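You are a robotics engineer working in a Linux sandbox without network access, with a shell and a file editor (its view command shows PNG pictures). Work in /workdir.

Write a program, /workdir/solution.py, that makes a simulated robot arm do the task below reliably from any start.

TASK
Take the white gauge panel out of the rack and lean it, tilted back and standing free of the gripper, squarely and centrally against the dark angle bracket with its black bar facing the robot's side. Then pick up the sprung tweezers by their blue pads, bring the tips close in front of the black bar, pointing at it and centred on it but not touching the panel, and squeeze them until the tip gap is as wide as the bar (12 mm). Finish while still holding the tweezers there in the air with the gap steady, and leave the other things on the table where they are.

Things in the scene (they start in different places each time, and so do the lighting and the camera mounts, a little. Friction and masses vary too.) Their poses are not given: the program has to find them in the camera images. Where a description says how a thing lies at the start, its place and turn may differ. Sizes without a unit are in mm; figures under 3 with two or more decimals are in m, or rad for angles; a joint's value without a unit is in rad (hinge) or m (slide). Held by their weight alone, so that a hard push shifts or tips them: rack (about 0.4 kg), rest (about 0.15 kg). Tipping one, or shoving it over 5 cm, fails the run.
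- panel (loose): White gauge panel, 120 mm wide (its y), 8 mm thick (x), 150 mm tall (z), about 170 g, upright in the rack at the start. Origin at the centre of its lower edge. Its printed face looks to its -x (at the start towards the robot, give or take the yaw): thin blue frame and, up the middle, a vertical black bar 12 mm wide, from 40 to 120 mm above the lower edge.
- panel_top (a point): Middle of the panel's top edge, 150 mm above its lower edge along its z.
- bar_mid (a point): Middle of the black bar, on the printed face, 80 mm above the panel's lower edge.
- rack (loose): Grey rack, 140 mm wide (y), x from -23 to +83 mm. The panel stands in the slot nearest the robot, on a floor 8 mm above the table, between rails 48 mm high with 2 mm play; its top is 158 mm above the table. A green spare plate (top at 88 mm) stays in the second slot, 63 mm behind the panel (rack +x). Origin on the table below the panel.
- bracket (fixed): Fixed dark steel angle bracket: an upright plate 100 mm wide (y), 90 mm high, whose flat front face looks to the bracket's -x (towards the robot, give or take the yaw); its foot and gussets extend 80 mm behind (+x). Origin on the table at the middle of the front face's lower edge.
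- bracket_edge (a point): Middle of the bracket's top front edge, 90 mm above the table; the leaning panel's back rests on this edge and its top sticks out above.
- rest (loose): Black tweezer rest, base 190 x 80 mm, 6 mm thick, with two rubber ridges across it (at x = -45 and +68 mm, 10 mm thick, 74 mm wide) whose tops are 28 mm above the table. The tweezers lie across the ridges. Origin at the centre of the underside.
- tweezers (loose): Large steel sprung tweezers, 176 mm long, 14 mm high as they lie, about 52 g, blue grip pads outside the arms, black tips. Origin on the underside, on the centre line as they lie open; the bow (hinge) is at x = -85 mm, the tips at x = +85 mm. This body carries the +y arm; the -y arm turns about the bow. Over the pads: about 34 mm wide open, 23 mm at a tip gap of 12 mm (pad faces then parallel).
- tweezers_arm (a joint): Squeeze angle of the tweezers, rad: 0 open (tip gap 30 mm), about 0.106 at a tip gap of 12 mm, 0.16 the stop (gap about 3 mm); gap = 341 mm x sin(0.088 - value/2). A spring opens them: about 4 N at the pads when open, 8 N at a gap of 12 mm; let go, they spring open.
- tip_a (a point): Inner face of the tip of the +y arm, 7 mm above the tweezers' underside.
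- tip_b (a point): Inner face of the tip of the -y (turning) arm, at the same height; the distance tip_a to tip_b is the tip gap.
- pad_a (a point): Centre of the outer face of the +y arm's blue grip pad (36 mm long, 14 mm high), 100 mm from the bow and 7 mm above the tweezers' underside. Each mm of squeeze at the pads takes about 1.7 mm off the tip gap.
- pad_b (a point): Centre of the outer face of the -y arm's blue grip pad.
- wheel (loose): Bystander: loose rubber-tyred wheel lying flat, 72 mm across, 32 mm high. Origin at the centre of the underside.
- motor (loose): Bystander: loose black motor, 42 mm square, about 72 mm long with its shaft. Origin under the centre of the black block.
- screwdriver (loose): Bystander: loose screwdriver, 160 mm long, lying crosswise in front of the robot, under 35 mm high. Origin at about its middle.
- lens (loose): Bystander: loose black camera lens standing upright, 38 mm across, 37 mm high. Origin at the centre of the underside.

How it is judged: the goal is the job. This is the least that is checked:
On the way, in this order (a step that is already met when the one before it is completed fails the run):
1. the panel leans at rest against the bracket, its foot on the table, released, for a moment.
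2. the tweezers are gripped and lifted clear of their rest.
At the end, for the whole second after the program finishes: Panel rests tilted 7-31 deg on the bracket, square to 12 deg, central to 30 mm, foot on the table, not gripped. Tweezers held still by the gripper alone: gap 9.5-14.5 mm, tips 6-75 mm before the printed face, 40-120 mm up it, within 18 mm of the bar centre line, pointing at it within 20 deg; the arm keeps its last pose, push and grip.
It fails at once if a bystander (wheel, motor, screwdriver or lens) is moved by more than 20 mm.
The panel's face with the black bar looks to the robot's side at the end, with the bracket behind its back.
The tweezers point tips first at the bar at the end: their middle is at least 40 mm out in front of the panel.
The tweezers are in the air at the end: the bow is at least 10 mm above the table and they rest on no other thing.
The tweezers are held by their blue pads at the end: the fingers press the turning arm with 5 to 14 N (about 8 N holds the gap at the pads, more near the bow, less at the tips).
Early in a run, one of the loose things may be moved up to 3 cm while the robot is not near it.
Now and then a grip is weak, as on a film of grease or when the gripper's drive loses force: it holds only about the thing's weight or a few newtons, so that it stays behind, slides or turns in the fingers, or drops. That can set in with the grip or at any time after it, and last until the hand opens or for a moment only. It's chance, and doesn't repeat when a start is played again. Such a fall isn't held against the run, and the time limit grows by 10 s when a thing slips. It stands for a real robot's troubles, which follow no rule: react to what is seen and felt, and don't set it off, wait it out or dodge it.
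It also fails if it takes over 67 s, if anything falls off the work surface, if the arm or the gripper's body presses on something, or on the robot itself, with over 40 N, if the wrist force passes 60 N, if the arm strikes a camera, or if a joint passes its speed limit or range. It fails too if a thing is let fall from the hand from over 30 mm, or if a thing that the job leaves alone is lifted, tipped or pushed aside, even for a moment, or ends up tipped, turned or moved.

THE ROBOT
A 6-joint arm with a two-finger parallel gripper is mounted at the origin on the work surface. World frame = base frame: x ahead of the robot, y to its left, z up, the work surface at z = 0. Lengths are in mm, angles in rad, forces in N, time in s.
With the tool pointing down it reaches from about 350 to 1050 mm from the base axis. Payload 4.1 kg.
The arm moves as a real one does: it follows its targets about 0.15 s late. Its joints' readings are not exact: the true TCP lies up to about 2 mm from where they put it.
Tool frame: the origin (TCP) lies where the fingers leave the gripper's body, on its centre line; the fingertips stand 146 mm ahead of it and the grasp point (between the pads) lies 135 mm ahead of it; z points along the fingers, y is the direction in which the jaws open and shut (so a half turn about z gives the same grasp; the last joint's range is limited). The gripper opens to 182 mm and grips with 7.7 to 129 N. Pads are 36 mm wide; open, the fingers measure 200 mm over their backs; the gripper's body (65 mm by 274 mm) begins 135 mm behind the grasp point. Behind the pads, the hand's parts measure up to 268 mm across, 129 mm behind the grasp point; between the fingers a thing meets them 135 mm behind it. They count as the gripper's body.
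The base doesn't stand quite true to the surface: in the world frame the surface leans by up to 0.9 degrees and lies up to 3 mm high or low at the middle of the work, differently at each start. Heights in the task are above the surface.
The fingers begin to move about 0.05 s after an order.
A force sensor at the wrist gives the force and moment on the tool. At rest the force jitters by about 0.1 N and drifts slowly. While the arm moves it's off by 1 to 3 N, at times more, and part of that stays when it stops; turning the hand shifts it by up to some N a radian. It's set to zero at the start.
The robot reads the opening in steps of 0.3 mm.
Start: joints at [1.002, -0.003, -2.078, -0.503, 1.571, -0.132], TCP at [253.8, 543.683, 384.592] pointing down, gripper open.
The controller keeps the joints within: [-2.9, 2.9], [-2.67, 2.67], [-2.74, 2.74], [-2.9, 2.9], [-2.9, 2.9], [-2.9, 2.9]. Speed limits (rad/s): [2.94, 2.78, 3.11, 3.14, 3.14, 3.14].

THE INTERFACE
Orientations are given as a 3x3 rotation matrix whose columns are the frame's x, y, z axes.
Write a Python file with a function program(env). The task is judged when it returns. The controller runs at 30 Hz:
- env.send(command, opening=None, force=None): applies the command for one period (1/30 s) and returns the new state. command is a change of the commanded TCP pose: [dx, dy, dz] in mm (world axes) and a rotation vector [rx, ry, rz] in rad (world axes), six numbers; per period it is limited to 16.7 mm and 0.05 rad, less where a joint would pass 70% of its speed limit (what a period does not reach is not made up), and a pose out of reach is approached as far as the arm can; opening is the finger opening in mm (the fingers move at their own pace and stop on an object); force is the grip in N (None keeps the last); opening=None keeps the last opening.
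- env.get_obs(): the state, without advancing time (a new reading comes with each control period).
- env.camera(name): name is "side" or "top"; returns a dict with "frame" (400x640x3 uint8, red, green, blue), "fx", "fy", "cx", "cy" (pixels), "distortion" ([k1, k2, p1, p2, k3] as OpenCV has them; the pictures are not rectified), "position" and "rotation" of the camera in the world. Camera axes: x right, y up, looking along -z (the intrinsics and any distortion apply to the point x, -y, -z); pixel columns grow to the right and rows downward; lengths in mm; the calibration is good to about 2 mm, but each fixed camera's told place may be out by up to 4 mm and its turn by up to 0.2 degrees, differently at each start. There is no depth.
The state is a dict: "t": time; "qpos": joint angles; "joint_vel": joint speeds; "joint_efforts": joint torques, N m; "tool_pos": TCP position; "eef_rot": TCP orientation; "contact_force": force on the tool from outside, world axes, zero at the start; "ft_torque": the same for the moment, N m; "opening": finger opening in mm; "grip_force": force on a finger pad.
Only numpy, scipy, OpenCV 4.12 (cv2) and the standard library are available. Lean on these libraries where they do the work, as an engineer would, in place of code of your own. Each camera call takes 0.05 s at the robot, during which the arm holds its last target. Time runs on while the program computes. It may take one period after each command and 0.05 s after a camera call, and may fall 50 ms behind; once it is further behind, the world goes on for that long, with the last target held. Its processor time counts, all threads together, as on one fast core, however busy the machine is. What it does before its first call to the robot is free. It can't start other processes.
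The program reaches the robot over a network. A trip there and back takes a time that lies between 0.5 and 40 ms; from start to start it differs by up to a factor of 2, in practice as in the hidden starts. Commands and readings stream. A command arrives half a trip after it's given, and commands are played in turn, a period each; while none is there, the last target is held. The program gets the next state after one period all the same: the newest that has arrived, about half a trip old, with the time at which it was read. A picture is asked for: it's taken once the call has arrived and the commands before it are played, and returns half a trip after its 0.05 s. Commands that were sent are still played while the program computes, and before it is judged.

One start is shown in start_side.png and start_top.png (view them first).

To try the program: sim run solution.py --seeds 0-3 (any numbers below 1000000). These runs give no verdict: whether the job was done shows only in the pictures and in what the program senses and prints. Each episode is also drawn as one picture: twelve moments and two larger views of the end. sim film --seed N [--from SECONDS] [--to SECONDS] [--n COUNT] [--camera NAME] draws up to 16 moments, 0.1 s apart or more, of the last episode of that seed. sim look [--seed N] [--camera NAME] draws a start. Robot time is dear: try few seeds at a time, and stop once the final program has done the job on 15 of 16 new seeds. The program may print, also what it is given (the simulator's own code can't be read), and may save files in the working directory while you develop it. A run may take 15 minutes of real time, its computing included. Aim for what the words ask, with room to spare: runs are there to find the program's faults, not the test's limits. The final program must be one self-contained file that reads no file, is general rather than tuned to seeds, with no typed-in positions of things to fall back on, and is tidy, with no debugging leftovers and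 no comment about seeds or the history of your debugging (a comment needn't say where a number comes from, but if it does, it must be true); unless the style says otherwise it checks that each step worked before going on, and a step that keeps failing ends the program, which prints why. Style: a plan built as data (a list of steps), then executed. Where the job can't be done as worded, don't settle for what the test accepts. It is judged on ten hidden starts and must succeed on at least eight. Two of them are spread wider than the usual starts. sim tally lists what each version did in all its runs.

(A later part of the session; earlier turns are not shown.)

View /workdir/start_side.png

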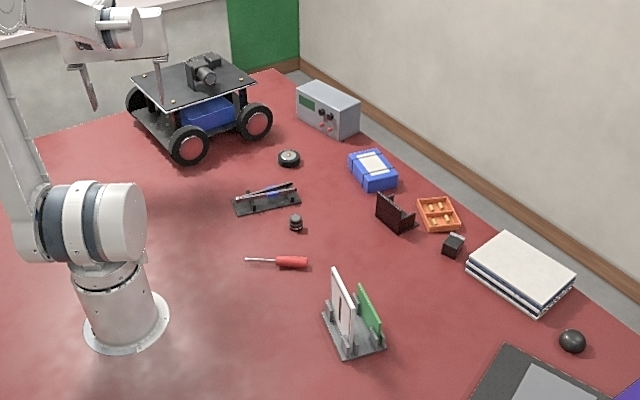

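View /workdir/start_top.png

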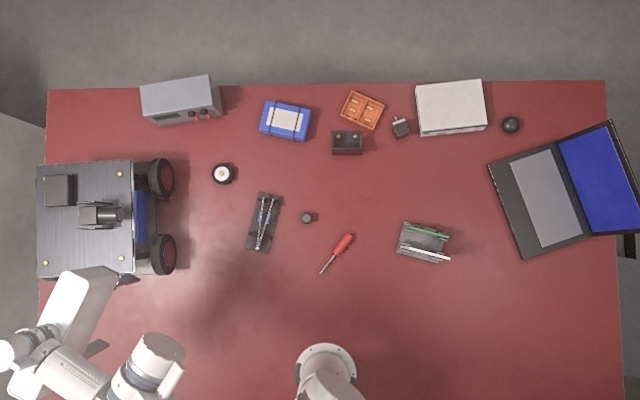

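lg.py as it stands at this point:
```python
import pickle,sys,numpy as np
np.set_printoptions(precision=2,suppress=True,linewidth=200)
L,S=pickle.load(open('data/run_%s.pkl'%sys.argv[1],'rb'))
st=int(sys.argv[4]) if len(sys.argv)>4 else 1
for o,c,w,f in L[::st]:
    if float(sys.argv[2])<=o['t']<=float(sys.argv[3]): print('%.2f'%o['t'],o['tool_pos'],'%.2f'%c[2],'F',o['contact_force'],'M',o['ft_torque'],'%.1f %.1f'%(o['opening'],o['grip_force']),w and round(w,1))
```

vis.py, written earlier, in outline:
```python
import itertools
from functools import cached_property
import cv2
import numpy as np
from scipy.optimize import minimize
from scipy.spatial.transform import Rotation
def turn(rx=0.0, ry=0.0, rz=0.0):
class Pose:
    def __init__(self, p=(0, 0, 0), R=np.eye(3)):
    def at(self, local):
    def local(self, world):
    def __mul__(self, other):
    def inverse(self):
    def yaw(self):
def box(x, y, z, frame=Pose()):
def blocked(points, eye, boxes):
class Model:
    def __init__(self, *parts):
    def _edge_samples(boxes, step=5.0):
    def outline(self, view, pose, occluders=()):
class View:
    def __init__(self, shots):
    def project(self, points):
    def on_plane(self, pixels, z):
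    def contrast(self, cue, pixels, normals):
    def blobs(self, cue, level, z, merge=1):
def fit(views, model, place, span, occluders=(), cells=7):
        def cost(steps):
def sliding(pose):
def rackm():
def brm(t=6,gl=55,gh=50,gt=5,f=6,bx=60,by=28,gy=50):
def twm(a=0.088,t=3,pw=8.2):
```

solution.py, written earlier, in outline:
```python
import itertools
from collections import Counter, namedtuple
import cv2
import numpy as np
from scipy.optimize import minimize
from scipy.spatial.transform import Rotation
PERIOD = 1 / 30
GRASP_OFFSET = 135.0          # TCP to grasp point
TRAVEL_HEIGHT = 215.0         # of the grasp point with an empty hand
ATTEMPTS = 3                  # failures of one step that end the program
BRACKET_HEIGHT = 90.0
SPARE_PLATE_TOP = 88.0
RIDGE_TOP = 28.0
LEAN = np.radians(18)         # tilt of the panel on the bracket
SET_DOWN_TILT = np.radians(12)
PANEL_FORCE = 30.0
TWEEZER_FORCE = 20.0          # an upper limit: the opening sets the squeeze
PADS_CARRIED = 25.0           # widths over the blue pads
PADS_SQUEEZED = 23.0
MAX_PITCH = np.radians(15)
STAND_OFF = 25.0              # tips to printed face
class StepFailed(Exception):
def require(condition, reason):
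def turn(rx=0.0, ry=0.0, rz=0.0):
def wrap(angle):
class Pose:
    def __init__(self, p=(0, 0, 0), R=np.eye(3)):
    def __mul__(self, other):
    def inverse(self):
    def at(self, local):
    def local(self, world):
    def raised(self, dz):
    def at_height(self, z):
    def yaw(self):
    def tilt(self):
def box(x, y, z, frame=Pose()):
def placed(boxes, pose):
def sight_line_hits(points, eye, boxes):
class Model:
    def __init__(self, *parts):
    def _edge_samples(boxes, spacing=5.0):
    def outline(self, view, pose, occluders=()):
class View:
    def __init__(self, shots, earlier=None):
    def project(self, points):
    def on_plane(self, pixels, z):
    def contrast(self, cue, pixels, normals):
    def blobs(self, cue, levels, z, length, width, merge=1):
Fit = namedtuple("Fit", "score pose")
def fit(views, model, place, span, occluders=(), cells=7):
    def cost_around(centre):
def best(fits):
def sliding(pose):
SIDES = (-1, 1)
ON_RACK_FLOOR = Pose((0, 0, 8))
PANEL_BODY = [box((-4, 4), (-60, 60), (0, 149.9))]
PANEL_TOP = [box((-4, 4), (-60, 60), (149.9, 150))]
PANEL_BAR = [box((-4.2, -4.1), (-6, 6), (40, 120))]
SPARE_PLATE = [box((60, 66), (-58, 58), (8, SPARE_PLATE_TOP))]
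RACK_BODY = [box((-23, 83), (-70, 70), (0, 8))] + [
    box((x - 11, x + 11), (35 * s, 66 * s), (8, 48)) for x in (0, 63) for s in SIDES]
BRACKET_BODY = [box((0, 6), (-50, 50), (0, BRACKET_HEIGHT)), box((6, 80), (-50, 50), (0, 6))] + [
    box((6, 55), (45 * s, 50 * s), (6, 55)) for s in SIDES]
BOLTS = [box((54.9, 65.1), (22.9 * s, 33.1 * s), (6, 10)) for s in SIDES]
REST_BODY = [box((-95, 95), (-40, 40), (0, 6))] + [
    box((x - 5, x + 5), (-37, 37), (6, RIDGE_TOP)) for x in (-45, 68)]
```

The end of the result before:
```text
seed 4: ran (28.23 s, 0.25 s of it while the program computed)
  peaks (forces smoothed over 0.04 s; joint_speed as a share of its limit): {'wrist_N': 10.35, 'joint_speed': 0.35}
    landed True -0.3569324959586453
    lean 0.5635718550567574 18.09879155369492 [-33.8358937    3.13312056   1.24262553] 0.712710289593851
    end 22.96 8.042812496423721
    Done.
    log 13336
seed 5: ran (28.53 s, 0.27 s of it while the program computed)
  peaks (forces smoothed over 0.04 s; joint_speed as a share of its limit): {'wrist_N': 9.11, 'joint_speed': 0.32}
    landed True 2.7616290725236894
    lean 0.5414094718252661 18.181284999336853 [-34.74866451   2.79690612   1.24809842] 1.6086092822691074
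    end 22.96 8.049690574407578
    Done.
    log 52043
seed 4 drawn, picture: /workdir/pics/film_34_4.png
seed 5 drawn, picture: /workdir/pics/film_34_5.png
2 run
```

```bash
cd /workdir; sim run dev.py --seeds 6-17 | grep -v -e printed -e drawn | cut -c1-150
```

View /workdir/pics/film_34_5.png

```text
seed 6: ran (28.32 s, 0.18 s of it while the program computed)
  peaks (forces smoothed over 0.04 s; joint_speed as a share of its limit): {'wrist_N': 10.32, 'joint_speed': 0.44}
    landed True 0.8582054190523394
    lean 0.5818090860228718 17.526443314483828 [-32.57543361   3.77496735   1.20458372] 0.3888116308035192
    end 22.96 8.030940145254135
    Done.
    log 14964
seed 7: ran (27.98 s, 0.19 s of it while the program computed)
  peaks (forces smoothed over 0.04 s; joint_speed as a share of its limit): {'wrist_N': 9.61, 'joint_speed': 0.37}
    landed True 5.690790536672296
    lean 0.5877909852267684 14.432083096620596 [-28.04177074   4.20929082   0.99692885] 1.159439236546989
    end 22.96 8.112611174583435
    Done.
    log 78174
seed 8: ran (27.98 s, 0.28 s of it while the program computed)
  peaks (forces smoothed over 0.04 s; joint_speed as a share of its limit): {'wrist_N': 9.64, 'joint_speed': 0.35}
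    landed True -0.0917303484851999
    lean 0.5710273235534916 16.130498188974887 [-30.0373074    3.71174612   1.11130412] 0.19007960947577468
    end 22.96 7.848686724901199
    Done.
    log 24798
seed 9: ran (28.51 s, 0.24 s of it while the program computed)
  peaks (forces smoothed over 0.04 s; joint_speed as a share of its limit): {'wrist_N': 9.93, 'joint_speed': 0.43}
    landed True -1.7402362007159269
    lean 0.6171378786170474 14.895178246304578 [-28.09212404   3.53683299   1.02820587] -0.329974999698892
    end 22.96 7.636250853538513
    Done.
    log 37348
seed 10: ran (28.07 s, 0.21 s of it while the program computed)
  peaks (forces smoothed over 0.04 s; joint_speed as a share of its limit): {'wrist_N': 10.65, 'joint_speed': 0.41}
    landed True 1.871113910478158
    lean 0.5629857330224871 17.329775443305948 [-31.92068872   3.68812532   1.19148401] 0.021854113025466453
    end 22.96 7.77292862534523
    Done.
    log 38253
seed 11: ran (29.46 s, 0.37 s of it while the program computed)
  peaks (forces smoothed over 0.04 s; joint_speed as a share of its limit): {'wrist_N': 11.82, 'joint_speed': 0.41}
    landed True 0.8974392860304619
    lean 0.548450141911632 18.91330926307503 [-36.27193767   2.3312705    1.2965487 ] 1.9139972168622545
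    end 22.96 8.243456482887268
    Done.
    log 882
seed 12: ran (28.41 s, 0.23 s of it while the program computed)
  peaks (forces smoothed over 0.04 s; joint_speed as a share of its limit): {'wrist_N': 9.67, 'joint_speed': 0.31}
    landed True 1.986538478362334
    lean 0.6026412343124643 12.999724185147153 [-26.68381694   4.0413444    0.89978546] 2.325673955691978
    end 22.96 7.876263409852982
    Done.
    log 10069
seed 13: ran (27.64 s, 0.12 s of it while the program computed)
  peaks (forces smoothed over 0.04 s; joint_speed as a share of its limit): {'wrist_N': 9.33, 'joint_speed': 0.33}
    landed True 1.1481742741704437
    lean 0.6027924835438623 13.333351235489864 [-25.80083992   3.40952017   0.9224647 ] -0.6645724238125384
    end 22.96 7.768288403749466
    Done.
    log 12669
seed 14: ran (28.19 s, 0.22 s of it while the program computed)
  peaks (forces smoothed over 0.04 s; joint_speed as a share of its limit): {'wrist_N': 3.77, 'joint_speed': 0.42}
    landed True 1.2814301491716549
    lean 0.6114685656154777 15.674320191003336 [-31.50074445   3.29969674   1.08067577] 2.785136711457116
    end 22.96 8.172761052846909
    Done.
    log 35521
seed 15: ran (11.53 s, 0.23 s of it while the program computed)
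  peaks (forces smoothed over 0.04 s; joint_speed as a share of its limit): {'wrist_N': 2.16, 'joint_speed': 0.32}
    8.1 s, lift_panel: the panel slipped out of the fingers
    Giving up: this step keeps failing.
    log 34442
seed 16: ran (28.73 s, 0.24 s of it while the program computed)
  peaks (forces smoothed over 0.04 s; joint_speed as a share of its limit): {'wrist_N': 3.74, 'joint_speed': 0.34}
    landed True -1.1446859302719616
    lean 0.6341659525643478 16.495224334770956 [-31.41657466   1.76558867   1.1357417 ] 1.0720464996014543
    end 22.96 8.063134253025055
    Done.
    log 11511
seed 17: ran (28.11 s, 0.23 s of it while the program computed)
  peaks (forces smoothed over 0.04 s; joint_speed as a share of its limit): {'wrist_N': 9.4, 'joint_speed': 0.45}
    landed True 4.000412634312113
    lean 0.5664097010760945 19.33209132529565 [-36.31175382   2.38122648   1.32417185] 1.111363633366496
    end 22.96 8.281518816947937
    Done.
    log 77458
12 run
```

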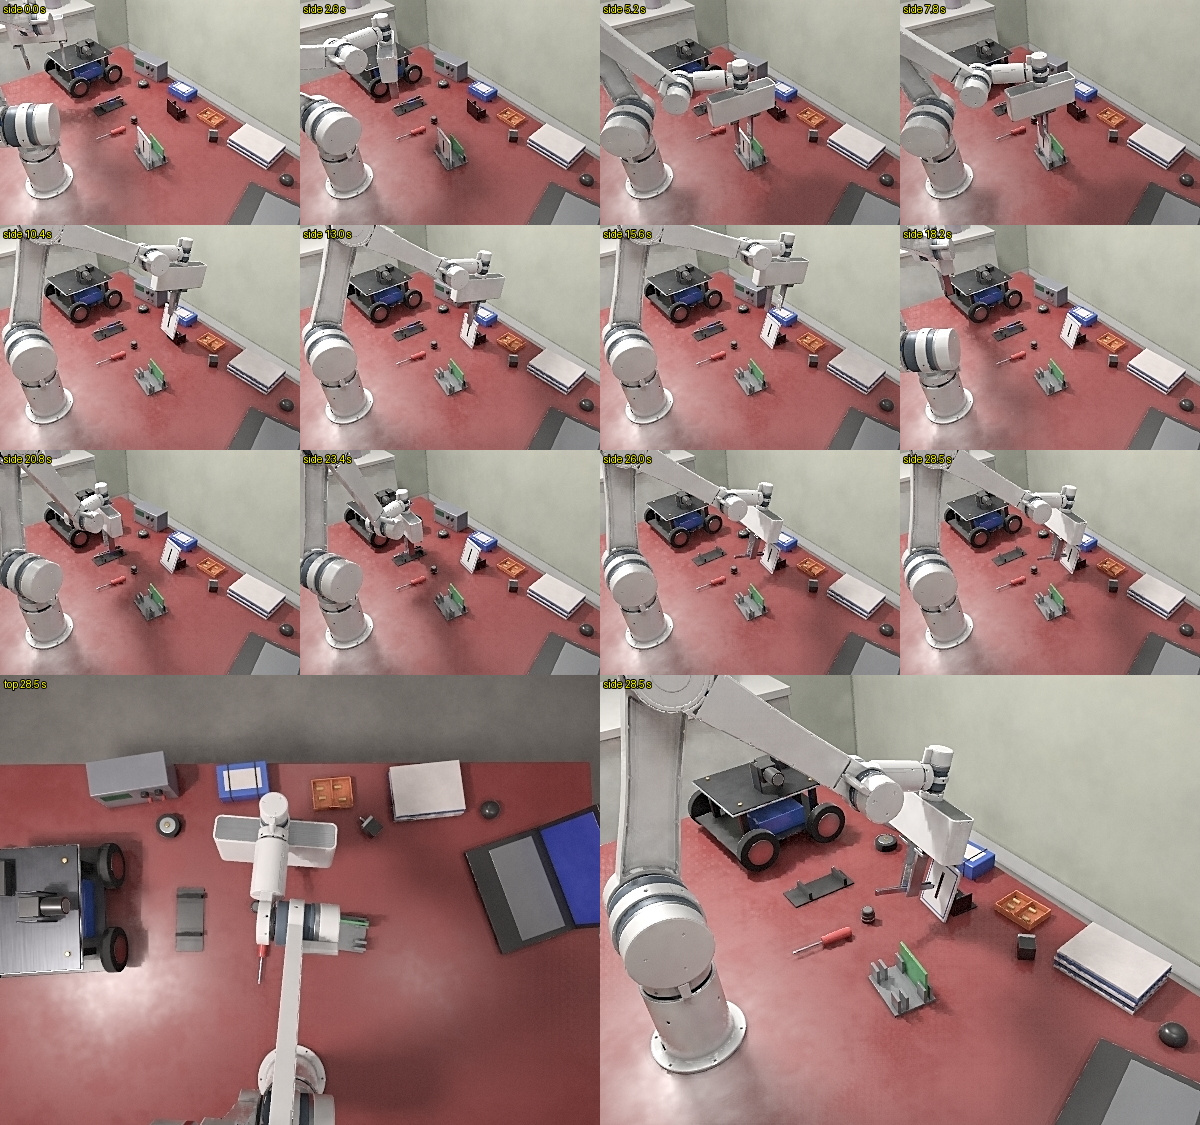

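```bash
cd /workdir; python3 lg.py 34442 6.5 8.4 3; echo; python3 lg.py 35521 7 14.5 6 | cut -d' ' -f1-40;echo; python3 lg.py 11511 10 14.5 6
cat > held.py <<'E'
from solution import *
from vis import draw
import pickle,sys,glob
np.set_printoptions(precision=1,suppress=True,linewidth=200)
ims=[]
for key in '13336 52043 14964 78174 24798 37348 38253 882 10069 12669 35521 11511 77458'.split():
    L,S=pickle.load(open('data/run_%s.pkl'%key,'rb'))
    sd=[x for x in S if x[0]=='side']
    home=[x for x in sd if x[1]['tool_pos'][1]>520]
    e=View([x[2] for x in home[-2:]]);v=View([x[2] for x in sd[-3:-1]],e)
    o=sd[-2][1];h=Pose(o['tool_pos'],o['eef_rot'])*Pose((0,0,135))
    occ=placed(gripper_boxes(23),h)
    tw=h*TWEEZER_GRASP.inverse()
    pl=lambda a:lambda d:tw*PADS*Pose((d[0],0,d[1]),turn(ry=a+d[2]))*PADS.inverse()
    F=[fit([v],HELD_TWEEZERS,pl(a),(12,12,.15),occ,cells=7) for a in np.radians(np.arange(-100,61,20))]
    b=best(F);r=tw.inverse()*b.pose
    print(key,[round(f.score,2) for f in F],r.at(PADS.p)-PADS.p,np.degrees(r.tilt).round(1))
    im=draw(v,[(HELD_TWEEZERS,b.pose)],h.p,4,45)
    v.rgb=np.dstack([v.cues['new']*200]*3)
    u=np.round(v.project(h.p)).astype(int)
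    c=cv2.resize(np.clip(v.rgb[u[1]-45:u[1]+45,u[0]-45:u[0]+45],0,255).astype(np.uint8),None,fx=4,fy=4)
    ims.append(np.vstack([im,c]))
cv2.imwrite('pics/z1.png',np.vstack([np.hstack(ims[:5]),np.hstack(ims[5:10])]))
E
python3 held.py
```

View /workdir/pics/z1.png

```text
6.58 [ 435.67 -206.97  265.41] 0.00 F [-0.43 -0.48 -0.05] M [ 0.03  0.   -0.01] 21.6 0.0 19.0
6.67 [ 435.69 -207.05  265.46] 0.00 F [-0.37 -0.43  0.23] M [ 0.04 -0.01 -0.01] 18.7 0.0 16.0
6.78 [ 435.72 -207.08  265.72] 0.00 F [-0.59 -0.41  0.1 ] M [ 0.02 -0.01 -0.02] 15.7 0.0 13.0
6.88 [ 435.77 -207.12  266.  ] 0.00 F [-0.3  -0.32  0.43] M [ 0.03 -0.01 -0.01] 12.8 0.0 10.0
6.97 [ 435.79 -207.12  266.04] 0.00 F [-0.37 -0.4   0.08] M [ 0.02 -0.01 -0.02] 9.5 0.0 7.0
7.08 [ 435.78 -207.12  266.04] 0.00 F [-1.59 -0.02  1.87] M [ 0.25  0.53 -0.02] 7.9 30.0 0
7.17 [ 435.78 -207.12  266.04] 0.00 F [-1.45 -0.09  1.86] M [ 0.25  0.53 -0.02] 7.9 30.0 None
7.28 [ 435.78 -207.12  266.03] 0.00 F [-0.89 -0.39  0.9 ] M [ 0.12  0.3  -0.01] 7.9 9.4 None
7.38 [ 435.78 -207.12  266.03] 0.53 F [-0.9  -0.2   0.73] M [ 0.1   0.28 -0.01] 7.9 8.7 None
7.47 [ 435.49 -206.91  265.97] 1.12 F [-0.43 -0.17 -1.2 ] M [ 0.   -0.13 -0.02] 7.9 8.7 None
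7.58 [ 435.53 -206.94  267.77] 1.63 F [-0.34 -0.56 -0.95] M [ 0.   -0.1  -0.01] 7.9 8.7 None
7.67 [ 435.6  -207.    271.44] 2.02 F [-1.26 -1.   -0.94] M [ 0.07  0.08 -0.01] 7.9 8.7 None
7.78 [ 435.63 -207.02  276.63] 2.25 F [-0.78 -0.79 -0.69] M [ 0.11  0.19 -0.01] 7.9 8.7 None
7.88 [ 435.71 -207.07  282.98] 2.31 F [-0.13 -1.08 -1.  ] M [ 0.1   0.16 -0.02] 7.9 8.7 None
7.97 [ 435.83 -207.16  289.95] 2.19 F [-1.18 -0.35 -1.11] M [ 0.06  0.04 -0.02] 7.9 8.7 None
8.07 [ 435.93 -207.22  296.91] 1.91 F [-0.8  -0.23 -0.13] M [ 0.03 -0.01 -0.02] 7.5 8.5 None
8.18 [ 436.03 -207.29  303.41] 0.00 F [-0.67 -0.28  1.35] M [ 0.04 -0.01 -0.02] 1.0 0.0 None
8.28 [ 436.28 -207.46  307.89] 0.00 F [-0.67 -0.83  1.35] M [ 0.02 -0.02 -0.02] 0.3 0.0 None
8.38 [ 436.02 -207.29  308.24] 0.00 F [-0.7  -0.77 -0.1 ] M [ 0.05 -0.01 -0.02] 0.3 0.0 None

7.01 [ 438.28 -298.96  265.75] 0.93 F [ 1.47 -0.06 -0.61] M [-0.11 -0.62 -0.05] 7.9 30.0 None
7.21 [ 438.05 -298.74  269.42] 1.91 F [ 1.1   0.5  -2.97] M [ 0.14 -0.33 -0.04] 7.9 30.0 None
7.41 [ 438.26 -298.96  280.27] 2.31 F [ 0.49 -0.15 -2.04] M [0.02 0.01 0.01] 7.9 30.0 None
7.61 [ 438.38 -299.07  293.97] 2.02 F [-0.62  0.92 -2.26] M [ 0.02 -0.    0.01] 7.9 30.0 None
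7.81 [ 438.44 -299.12  306.5 ] 1.12 F [-0.07  0.73 -1.95] M [0.02 0.01 0.01] 7.9 30.0 None
8.01 [ 438.44 -299.13  314.27] 0.76 F [ 0.19  1.22 -1.14] M [0.02 0.   0.01] 7.9 30.0 None
8.21 [ 437.61 -298.37  319.29] 6.27 F [ 0.09  0.96 -4.33] M [0.04 0.02 0.  ] 7.9 30.0 None
8.41 [ 438.23 -298.93  350.04] 0.76 F [-0.71 -0.3  -1.14] M [0.02 0.   0.  ] 7.9 30.0 None
8.61 [ 439.16 -298.79  368.44] -0.00 F [-1.17 -1.09 -1.23] M [-0.17  0.11  0.01] 7.9 30.0 None
8.81 [ 452.51 -277.15  368.52] -0.03 F [-0.38 -1.59 -1.04] M [-0.15  0.09  0.01] 7.9 30.0 None
9.01 [ 484.17 -231.85  369.83] -0.07 F [-0.32 -0.92 -1.99] M [-0.1  -0.03  0.01] 7.9 30.0 None
9.21 [ 528.1  -169.24  369.67] -0.12 F [-0.45  0.14 -2.59] M [-0.04 -0.17  0.01] 7.9 30.0 None
9.41 [ 575.84 -101.91  369.33] -0.14 F [-0.34  0.28 -2.49] M [ 0.05 -0.33 -0.01] 7.9 30.0 None
9.61 [619.35 -40.23 368.53] -0.11 F [-0.56  1.84 -2.45] M [ 0.08 -0.48 -0.02] 7.9 30.0 None
9.81 [650.48   4.42 367.63] -0.04 F [ 0.88  1.87 -2.14] M [ 0.1  -0.56 -0.03] 7.9 30.0 None
10.01 [664.04  24.31 366.65] -4.88 F [ 0.99  0.85 -1.79] M [ 0.04 -0.63 -0.02] 7.9 30.0 None
10.21 [668.89  26.89 352.26] -6.67 F [ 0.2   0.64 -0.12] M [-0.06 -0.56  0.01] 7.9 30.0 None
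10.41 [667.28  27.08 311.53] 0.00 F [ 0.56 -0.47 -3.44] M [-0.08 -0.54 -0.  ] 7.9 30.0 None
10.61 [666.51  27.16 297.23] 0.00 F [-0.44 -0.45 -2.26] M [-0.21 -0.49  0.04] 7.9 30.0 None
10.81 [666.4   28.58 296.72] -0.67 F [-0.24  0.68 -2.01] M [-0.05 -0.49  0.01] 7.9 30.0 None
11.01 [665.82  29.05 292.39] -0.67 F [ 0.68  0.84 -1.65] M [-0.08 -0.5   0.01] 7.9 30.0 None
11.21 [665.6   29.07 287.47] -0.67 F [ 0.03  0.43 -2.2 ] M [-0.07 -0.5   0.01] 7.9 30.0 None
11.41 [665.6   29.07 283.47] -0.67 F [ 0.08  0.71 -1.79] M [-0.09 -0.5   0.01] 7.9 30.0 None
11.61 [665.59  29.07 279.45] -0.67 F [ 0.09  0.65 -1.61] M [-0.08 -0.5   0.01] 7.9 30.0 None
11.81 [665.59  29.07 275.44] -0.67 F [ 0.43  0.26 -1.89] M [-0.07 -0.5   0.  ] 7.9 30.0 None
12.01 [665.59  29.07 271.44] -0.67 F [-0.    0.16 -1.54] M [-0.08 -0.5   0.01] 7.9 30.0 None
12.21 [665.59  29.07 267.44] -0.37 F [ 0.2  0.3 -2.1] M [-0.08 -0.51  0.01] 7.9 30.0 None
12.41 [665.52  29.07 264.04] -0.37 F [-0.25  0.07 -1.82] M [-0.08 -0.5   0.01] 7.9 30.0 None
12.61 [665.62  29.07 262.  ] -0.37 F [-0.02  0.14 -1.95] M [-0.08 -0.5   0.01] 7.9 30.0 None
12.81 [665.59  29.07 259.76] -0.37 F [-0.02  0.35 -1.69] M [-0.08 -0.52  0.01] 7.9 30.0 None
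13.01 [665.59  29.07 257.52] -0.37 F [-0.22  0.92 -2.08] M [-0.08 -0.5   0.01] 7.9 30.0 None
13.21 [665.58  29.07 255.32] -0.37 F [ 0.04  0.58 -1.87] M [-0.08 -0.51  0.01] 7.9 30.0 None
13.41 [665.67  29.04 253.5 ] 0.00 F [-1.35 -0.43  0.85] M [-0.26  0.02  0.13] 7.9 30.0 None
13.61 [665.68  29.06 253.5 ] 0.00 F [0.15 0.56 0.04] M [-0.06 -0.41  0.01] 9.2 0.1 12.4
13.81 [665.67  29.06 253.49] 0.00 F [-0.02  0.45 -0.09] M [-0.06 -0.41  0.01] 15.7 0.1 19.1
14.01 [665.68  29.06 253.5 ] 0.00 F [ 0.17  0.4  -0.05] M [-0.06 -0.41  0.02] 22.6 0.1 25.9
14.21 [665.68  29.06 253.5 ] 0.00 F [-0.04  0.34 -0.22] M [-0.06 -0.42  0.01] 29.2 0.1 32.6
14.41 [665.68  29.06 253.5 ] 0.00 F [-0.13  0.16  0.2 ] M [-0.06 -0.37  0.01] 35.1 0.0 40.6

10.03 [675.33 -43.39 316.19] -0.76 F [-0.39  0.61 -3.34] M [ 0.09 -0.49 -0.02] 7.9 30.0 None
10.22 [674.34 -43.22 297.51] 0.00 F [-0.98  0.69 -3.1 ] M [ 0.08 -0.49 -0.02] 7.9 30.0 None
10.43 [674.54 -42.24 297.02] -0.67 F [-0.74  1.06 -1.94] M [ 0.08 -0.48 -0.02] 7.9 30.0 None
10.62 [674.07 -41.57 293.  ] -0.67 F [-0.27  0.98 -1.45] M [ 0.2  -0.49 -0.04] 7.9 30.0 None
10.82 [673.76 -41.75 287.98] -0.67 F [-0.89  1.22 -1.25] M [ 0.09 -0.47 -0.02] 7.9 30.0 None
11.03 [673.78 -41.76 283.97] -0.67 F [-0.77  0.76 -2.2 ] M [ 0.09 -0.47 -0.02] 7.9 30.0 None
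11.22 [673.76 -41.75 279.96] -0.67 F [-0.45  1.39 -1.44] M [ 0.08 -0.49 -0.02] 7.9 30.0 None
11.43 [673.76 -41.75 275.95] -0.67 F [-0.01  1.32 -1.91] M [ 0.09 -0.48 -0.02] 7.9 30.0 None
11.62 [673.76 -41.75 271.95] -0.67 F [-0.22  1.02 -1.96] M [ 0.09 -0.49 -0.03] 7.9 30.0 None
11.82 [673.76 -41.75 267.94] -0.67 F [-0.34  0.63 -1.53] M [ 0.08 -0.49 -0.01] 7.9 30.0 None
12.03 [673.69 -41.74 264.35] -0.37 F [-0.65  1.43 -1.75] M [ 0.1  -0.46 -0.01] 7.9 30.0 None
12.22 [673.78 -41.76 262.26] -0.37 F [-0.7   1.27 -1.06] M [ 0.09 -0.46 -0.01] 7.9 30.0 None
12.43 [673.77 -41.76 260.05] -0.37 F [-0.83  0.78 -1.34] M [ 0.09 -0.47 -0.02] 7.9 30.0 None
12.62 [673.76 -41.75 257.81] -0.37 F [-0.97  0.93 -2.12] M [ 0.09 -0.47 -0.01] 7.9 30.0 None
12.82 [673.76 -41.75 255.6 ] -0.37 F [-0.24  0.76 -1.67] M [ 0.08 -0.49 -0.02] 7.9 30.0 None
13.03 [673.76 -41.75 253.4 ] -0.37 F [-1.03  0.58 -1.65] M [ 0.08 -0.48 -0.02] 7.9 30.0 None
13.22 [673.95 -41.8  251.49] 1.83 F [-1.3   0.56  3.45] M [0.01 0.31 0.02] 7.9 30.0 None
13.43 [673.92 -41.78 251.07] 0.00 F [-0.91  0.58  0.82] M [ 0.05 -0.24 -0.01] 8.2 1.7 10.1
13.62 [673.91 -41.78 251.06] 0.00 F [-0.24  1.13  0.41] M [ 0.09 -0.36 -0.03] 13.8 0.0 16.9
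13.82 [673.91 -41.78 251.06] 0.00 F [0.03 0.81 0.25] M [ 0.09 -0.37 -0.01] 20.7 0.0 23.6
14.03 [673.91 -41.78 251.06] 0.00 F [-0.18  0.86  0.62] M [ 0.08 -0.38 -0.01] 27.2 0.1 30.4
14.22 [673.95 -41.53 251.05] 0.00 F [-0.03  0.71  0.26] M [ 0.09 -0.36 -0.02] 34.1 0.0 35.7
14.43 [673.92 -41.53 251.03] 0.00 F [0.33 0.89 0.77] M [ 0.08 -0.42 -0.01] 44.3 0.0 51.1
13336 [np.float64(0.2), np.float64(0.18), np.float64(0.09), np.float64(0.09), np.float64(0.1), np.float64(0.32), np.float64(0.14), np.float64(0.17), np.float64(0.19)] [-8.5 -0.  11.4] -6.2
52043 [np.float64(0.12), np.float64(0.01), np.float64(0.03), np.float64(0.06), np.float64(0.31), np.float64(0.59), np.float64(0.26), np.float64(0.09), np.float64(0.14)] [0. 0. 6.] 0.7
14964 [np.float64(0.2), np.float64(0.13), np.float64(0.13), np.float64(0.08), np.float64(0.12), np.float64(0.38), np.float64(0.16), np.float64(0.18), np.float64(0.17)] [4.1 0.  7.2] 1.2
78174 [np.float64(0.11), np.float64(0.08), np.float64(0.05), np.float64(0.03), np.float64(0.35), np.float64(0.47), np.float64(0.24), np.float64(0.19), np.float64(0.14)] [-0.8  0.   6.2] 2.7
24798 [np.float64(0.18), np.float64(0.04), np.float64(0.09), np.float64(0.11), np.float64(0.26), np.float64(0.41), np.float64(0.28), np.float64(0.12), np.float64(0.13)] [ 6.3  0.  -8.9] 4.2
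37348 [np.float64(0.11), np.float64(0.11), np.float64(0.11), np.float64(0.03), np.float64(0.25), np.float64(0.54), np.float64(0.29), np.float64(0.17), np.float64(0.11)] [-12.5  -0.   -0.7] 1.6
38253 [np.float64(0.14), np.float64(0.05), np.float64(0.06), np.float64(0.08), np.float64(0.14), np.float64(0.28), np.float64(0.18), np.float64(0.17), np.float64(0.09)] [13.5  0.  14.2] 5.4
882 [np.float64(0.11), np.float64(0.06), np.float64(0.05), np.float64(0.05), np.float64(0.28), np.float64(0.33), np.float64(0.22), np.float64(0.17), np.float64(0.15)] [-9.6 -0.   6.4] -6.7
10069 [np.float64(0.11), np.float64(0.09), np.float64(0.08), np.float64(0.13), np.float64(0.23), np.float64(0.42), np.float64(0.39), np.float64(0.17), np.float64(0.12)] [-10.4  -0.    7.6] 2.9
12669 [np.float64(0.2), np.float64(-0.02), np.float64(0.08), np.float64(0.05), np.float64(0.38), np.float64(0.48), np.float64(0.23), np.float64(0.14), np.float64(0.17)] [-3.6  0.   0.5] 0.6
35521 [np.float64(0.16), np.float64(0.07), np.float64(0.08), np.float64(0.12), np.float64(0.31), np.float64(0.44), np.float64(0.16), np.float64(0.12), np.float64(0.15)] [ 5.2  0.  -6.5] 1.2
11511 [np.float64(0.18), np.float64(0.16), np.float64(0.07), np.float64(0.14), np.float64(0.18), np.float64(0.27), np.float64(0.23), np.float64(0.07), np.float64(0.11)] [-13.3   0.   11.6] -5.9
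77458 [np.float64(0.12), np.float64(0.07), np.float64(0.03), np.float64(0.1), np.float64(0.31), np.float64(0.53), np.float64(0.27), np.float64(0.11), np.float64(0.17)] [ 4.4 -0.   4.3] 0.8
```

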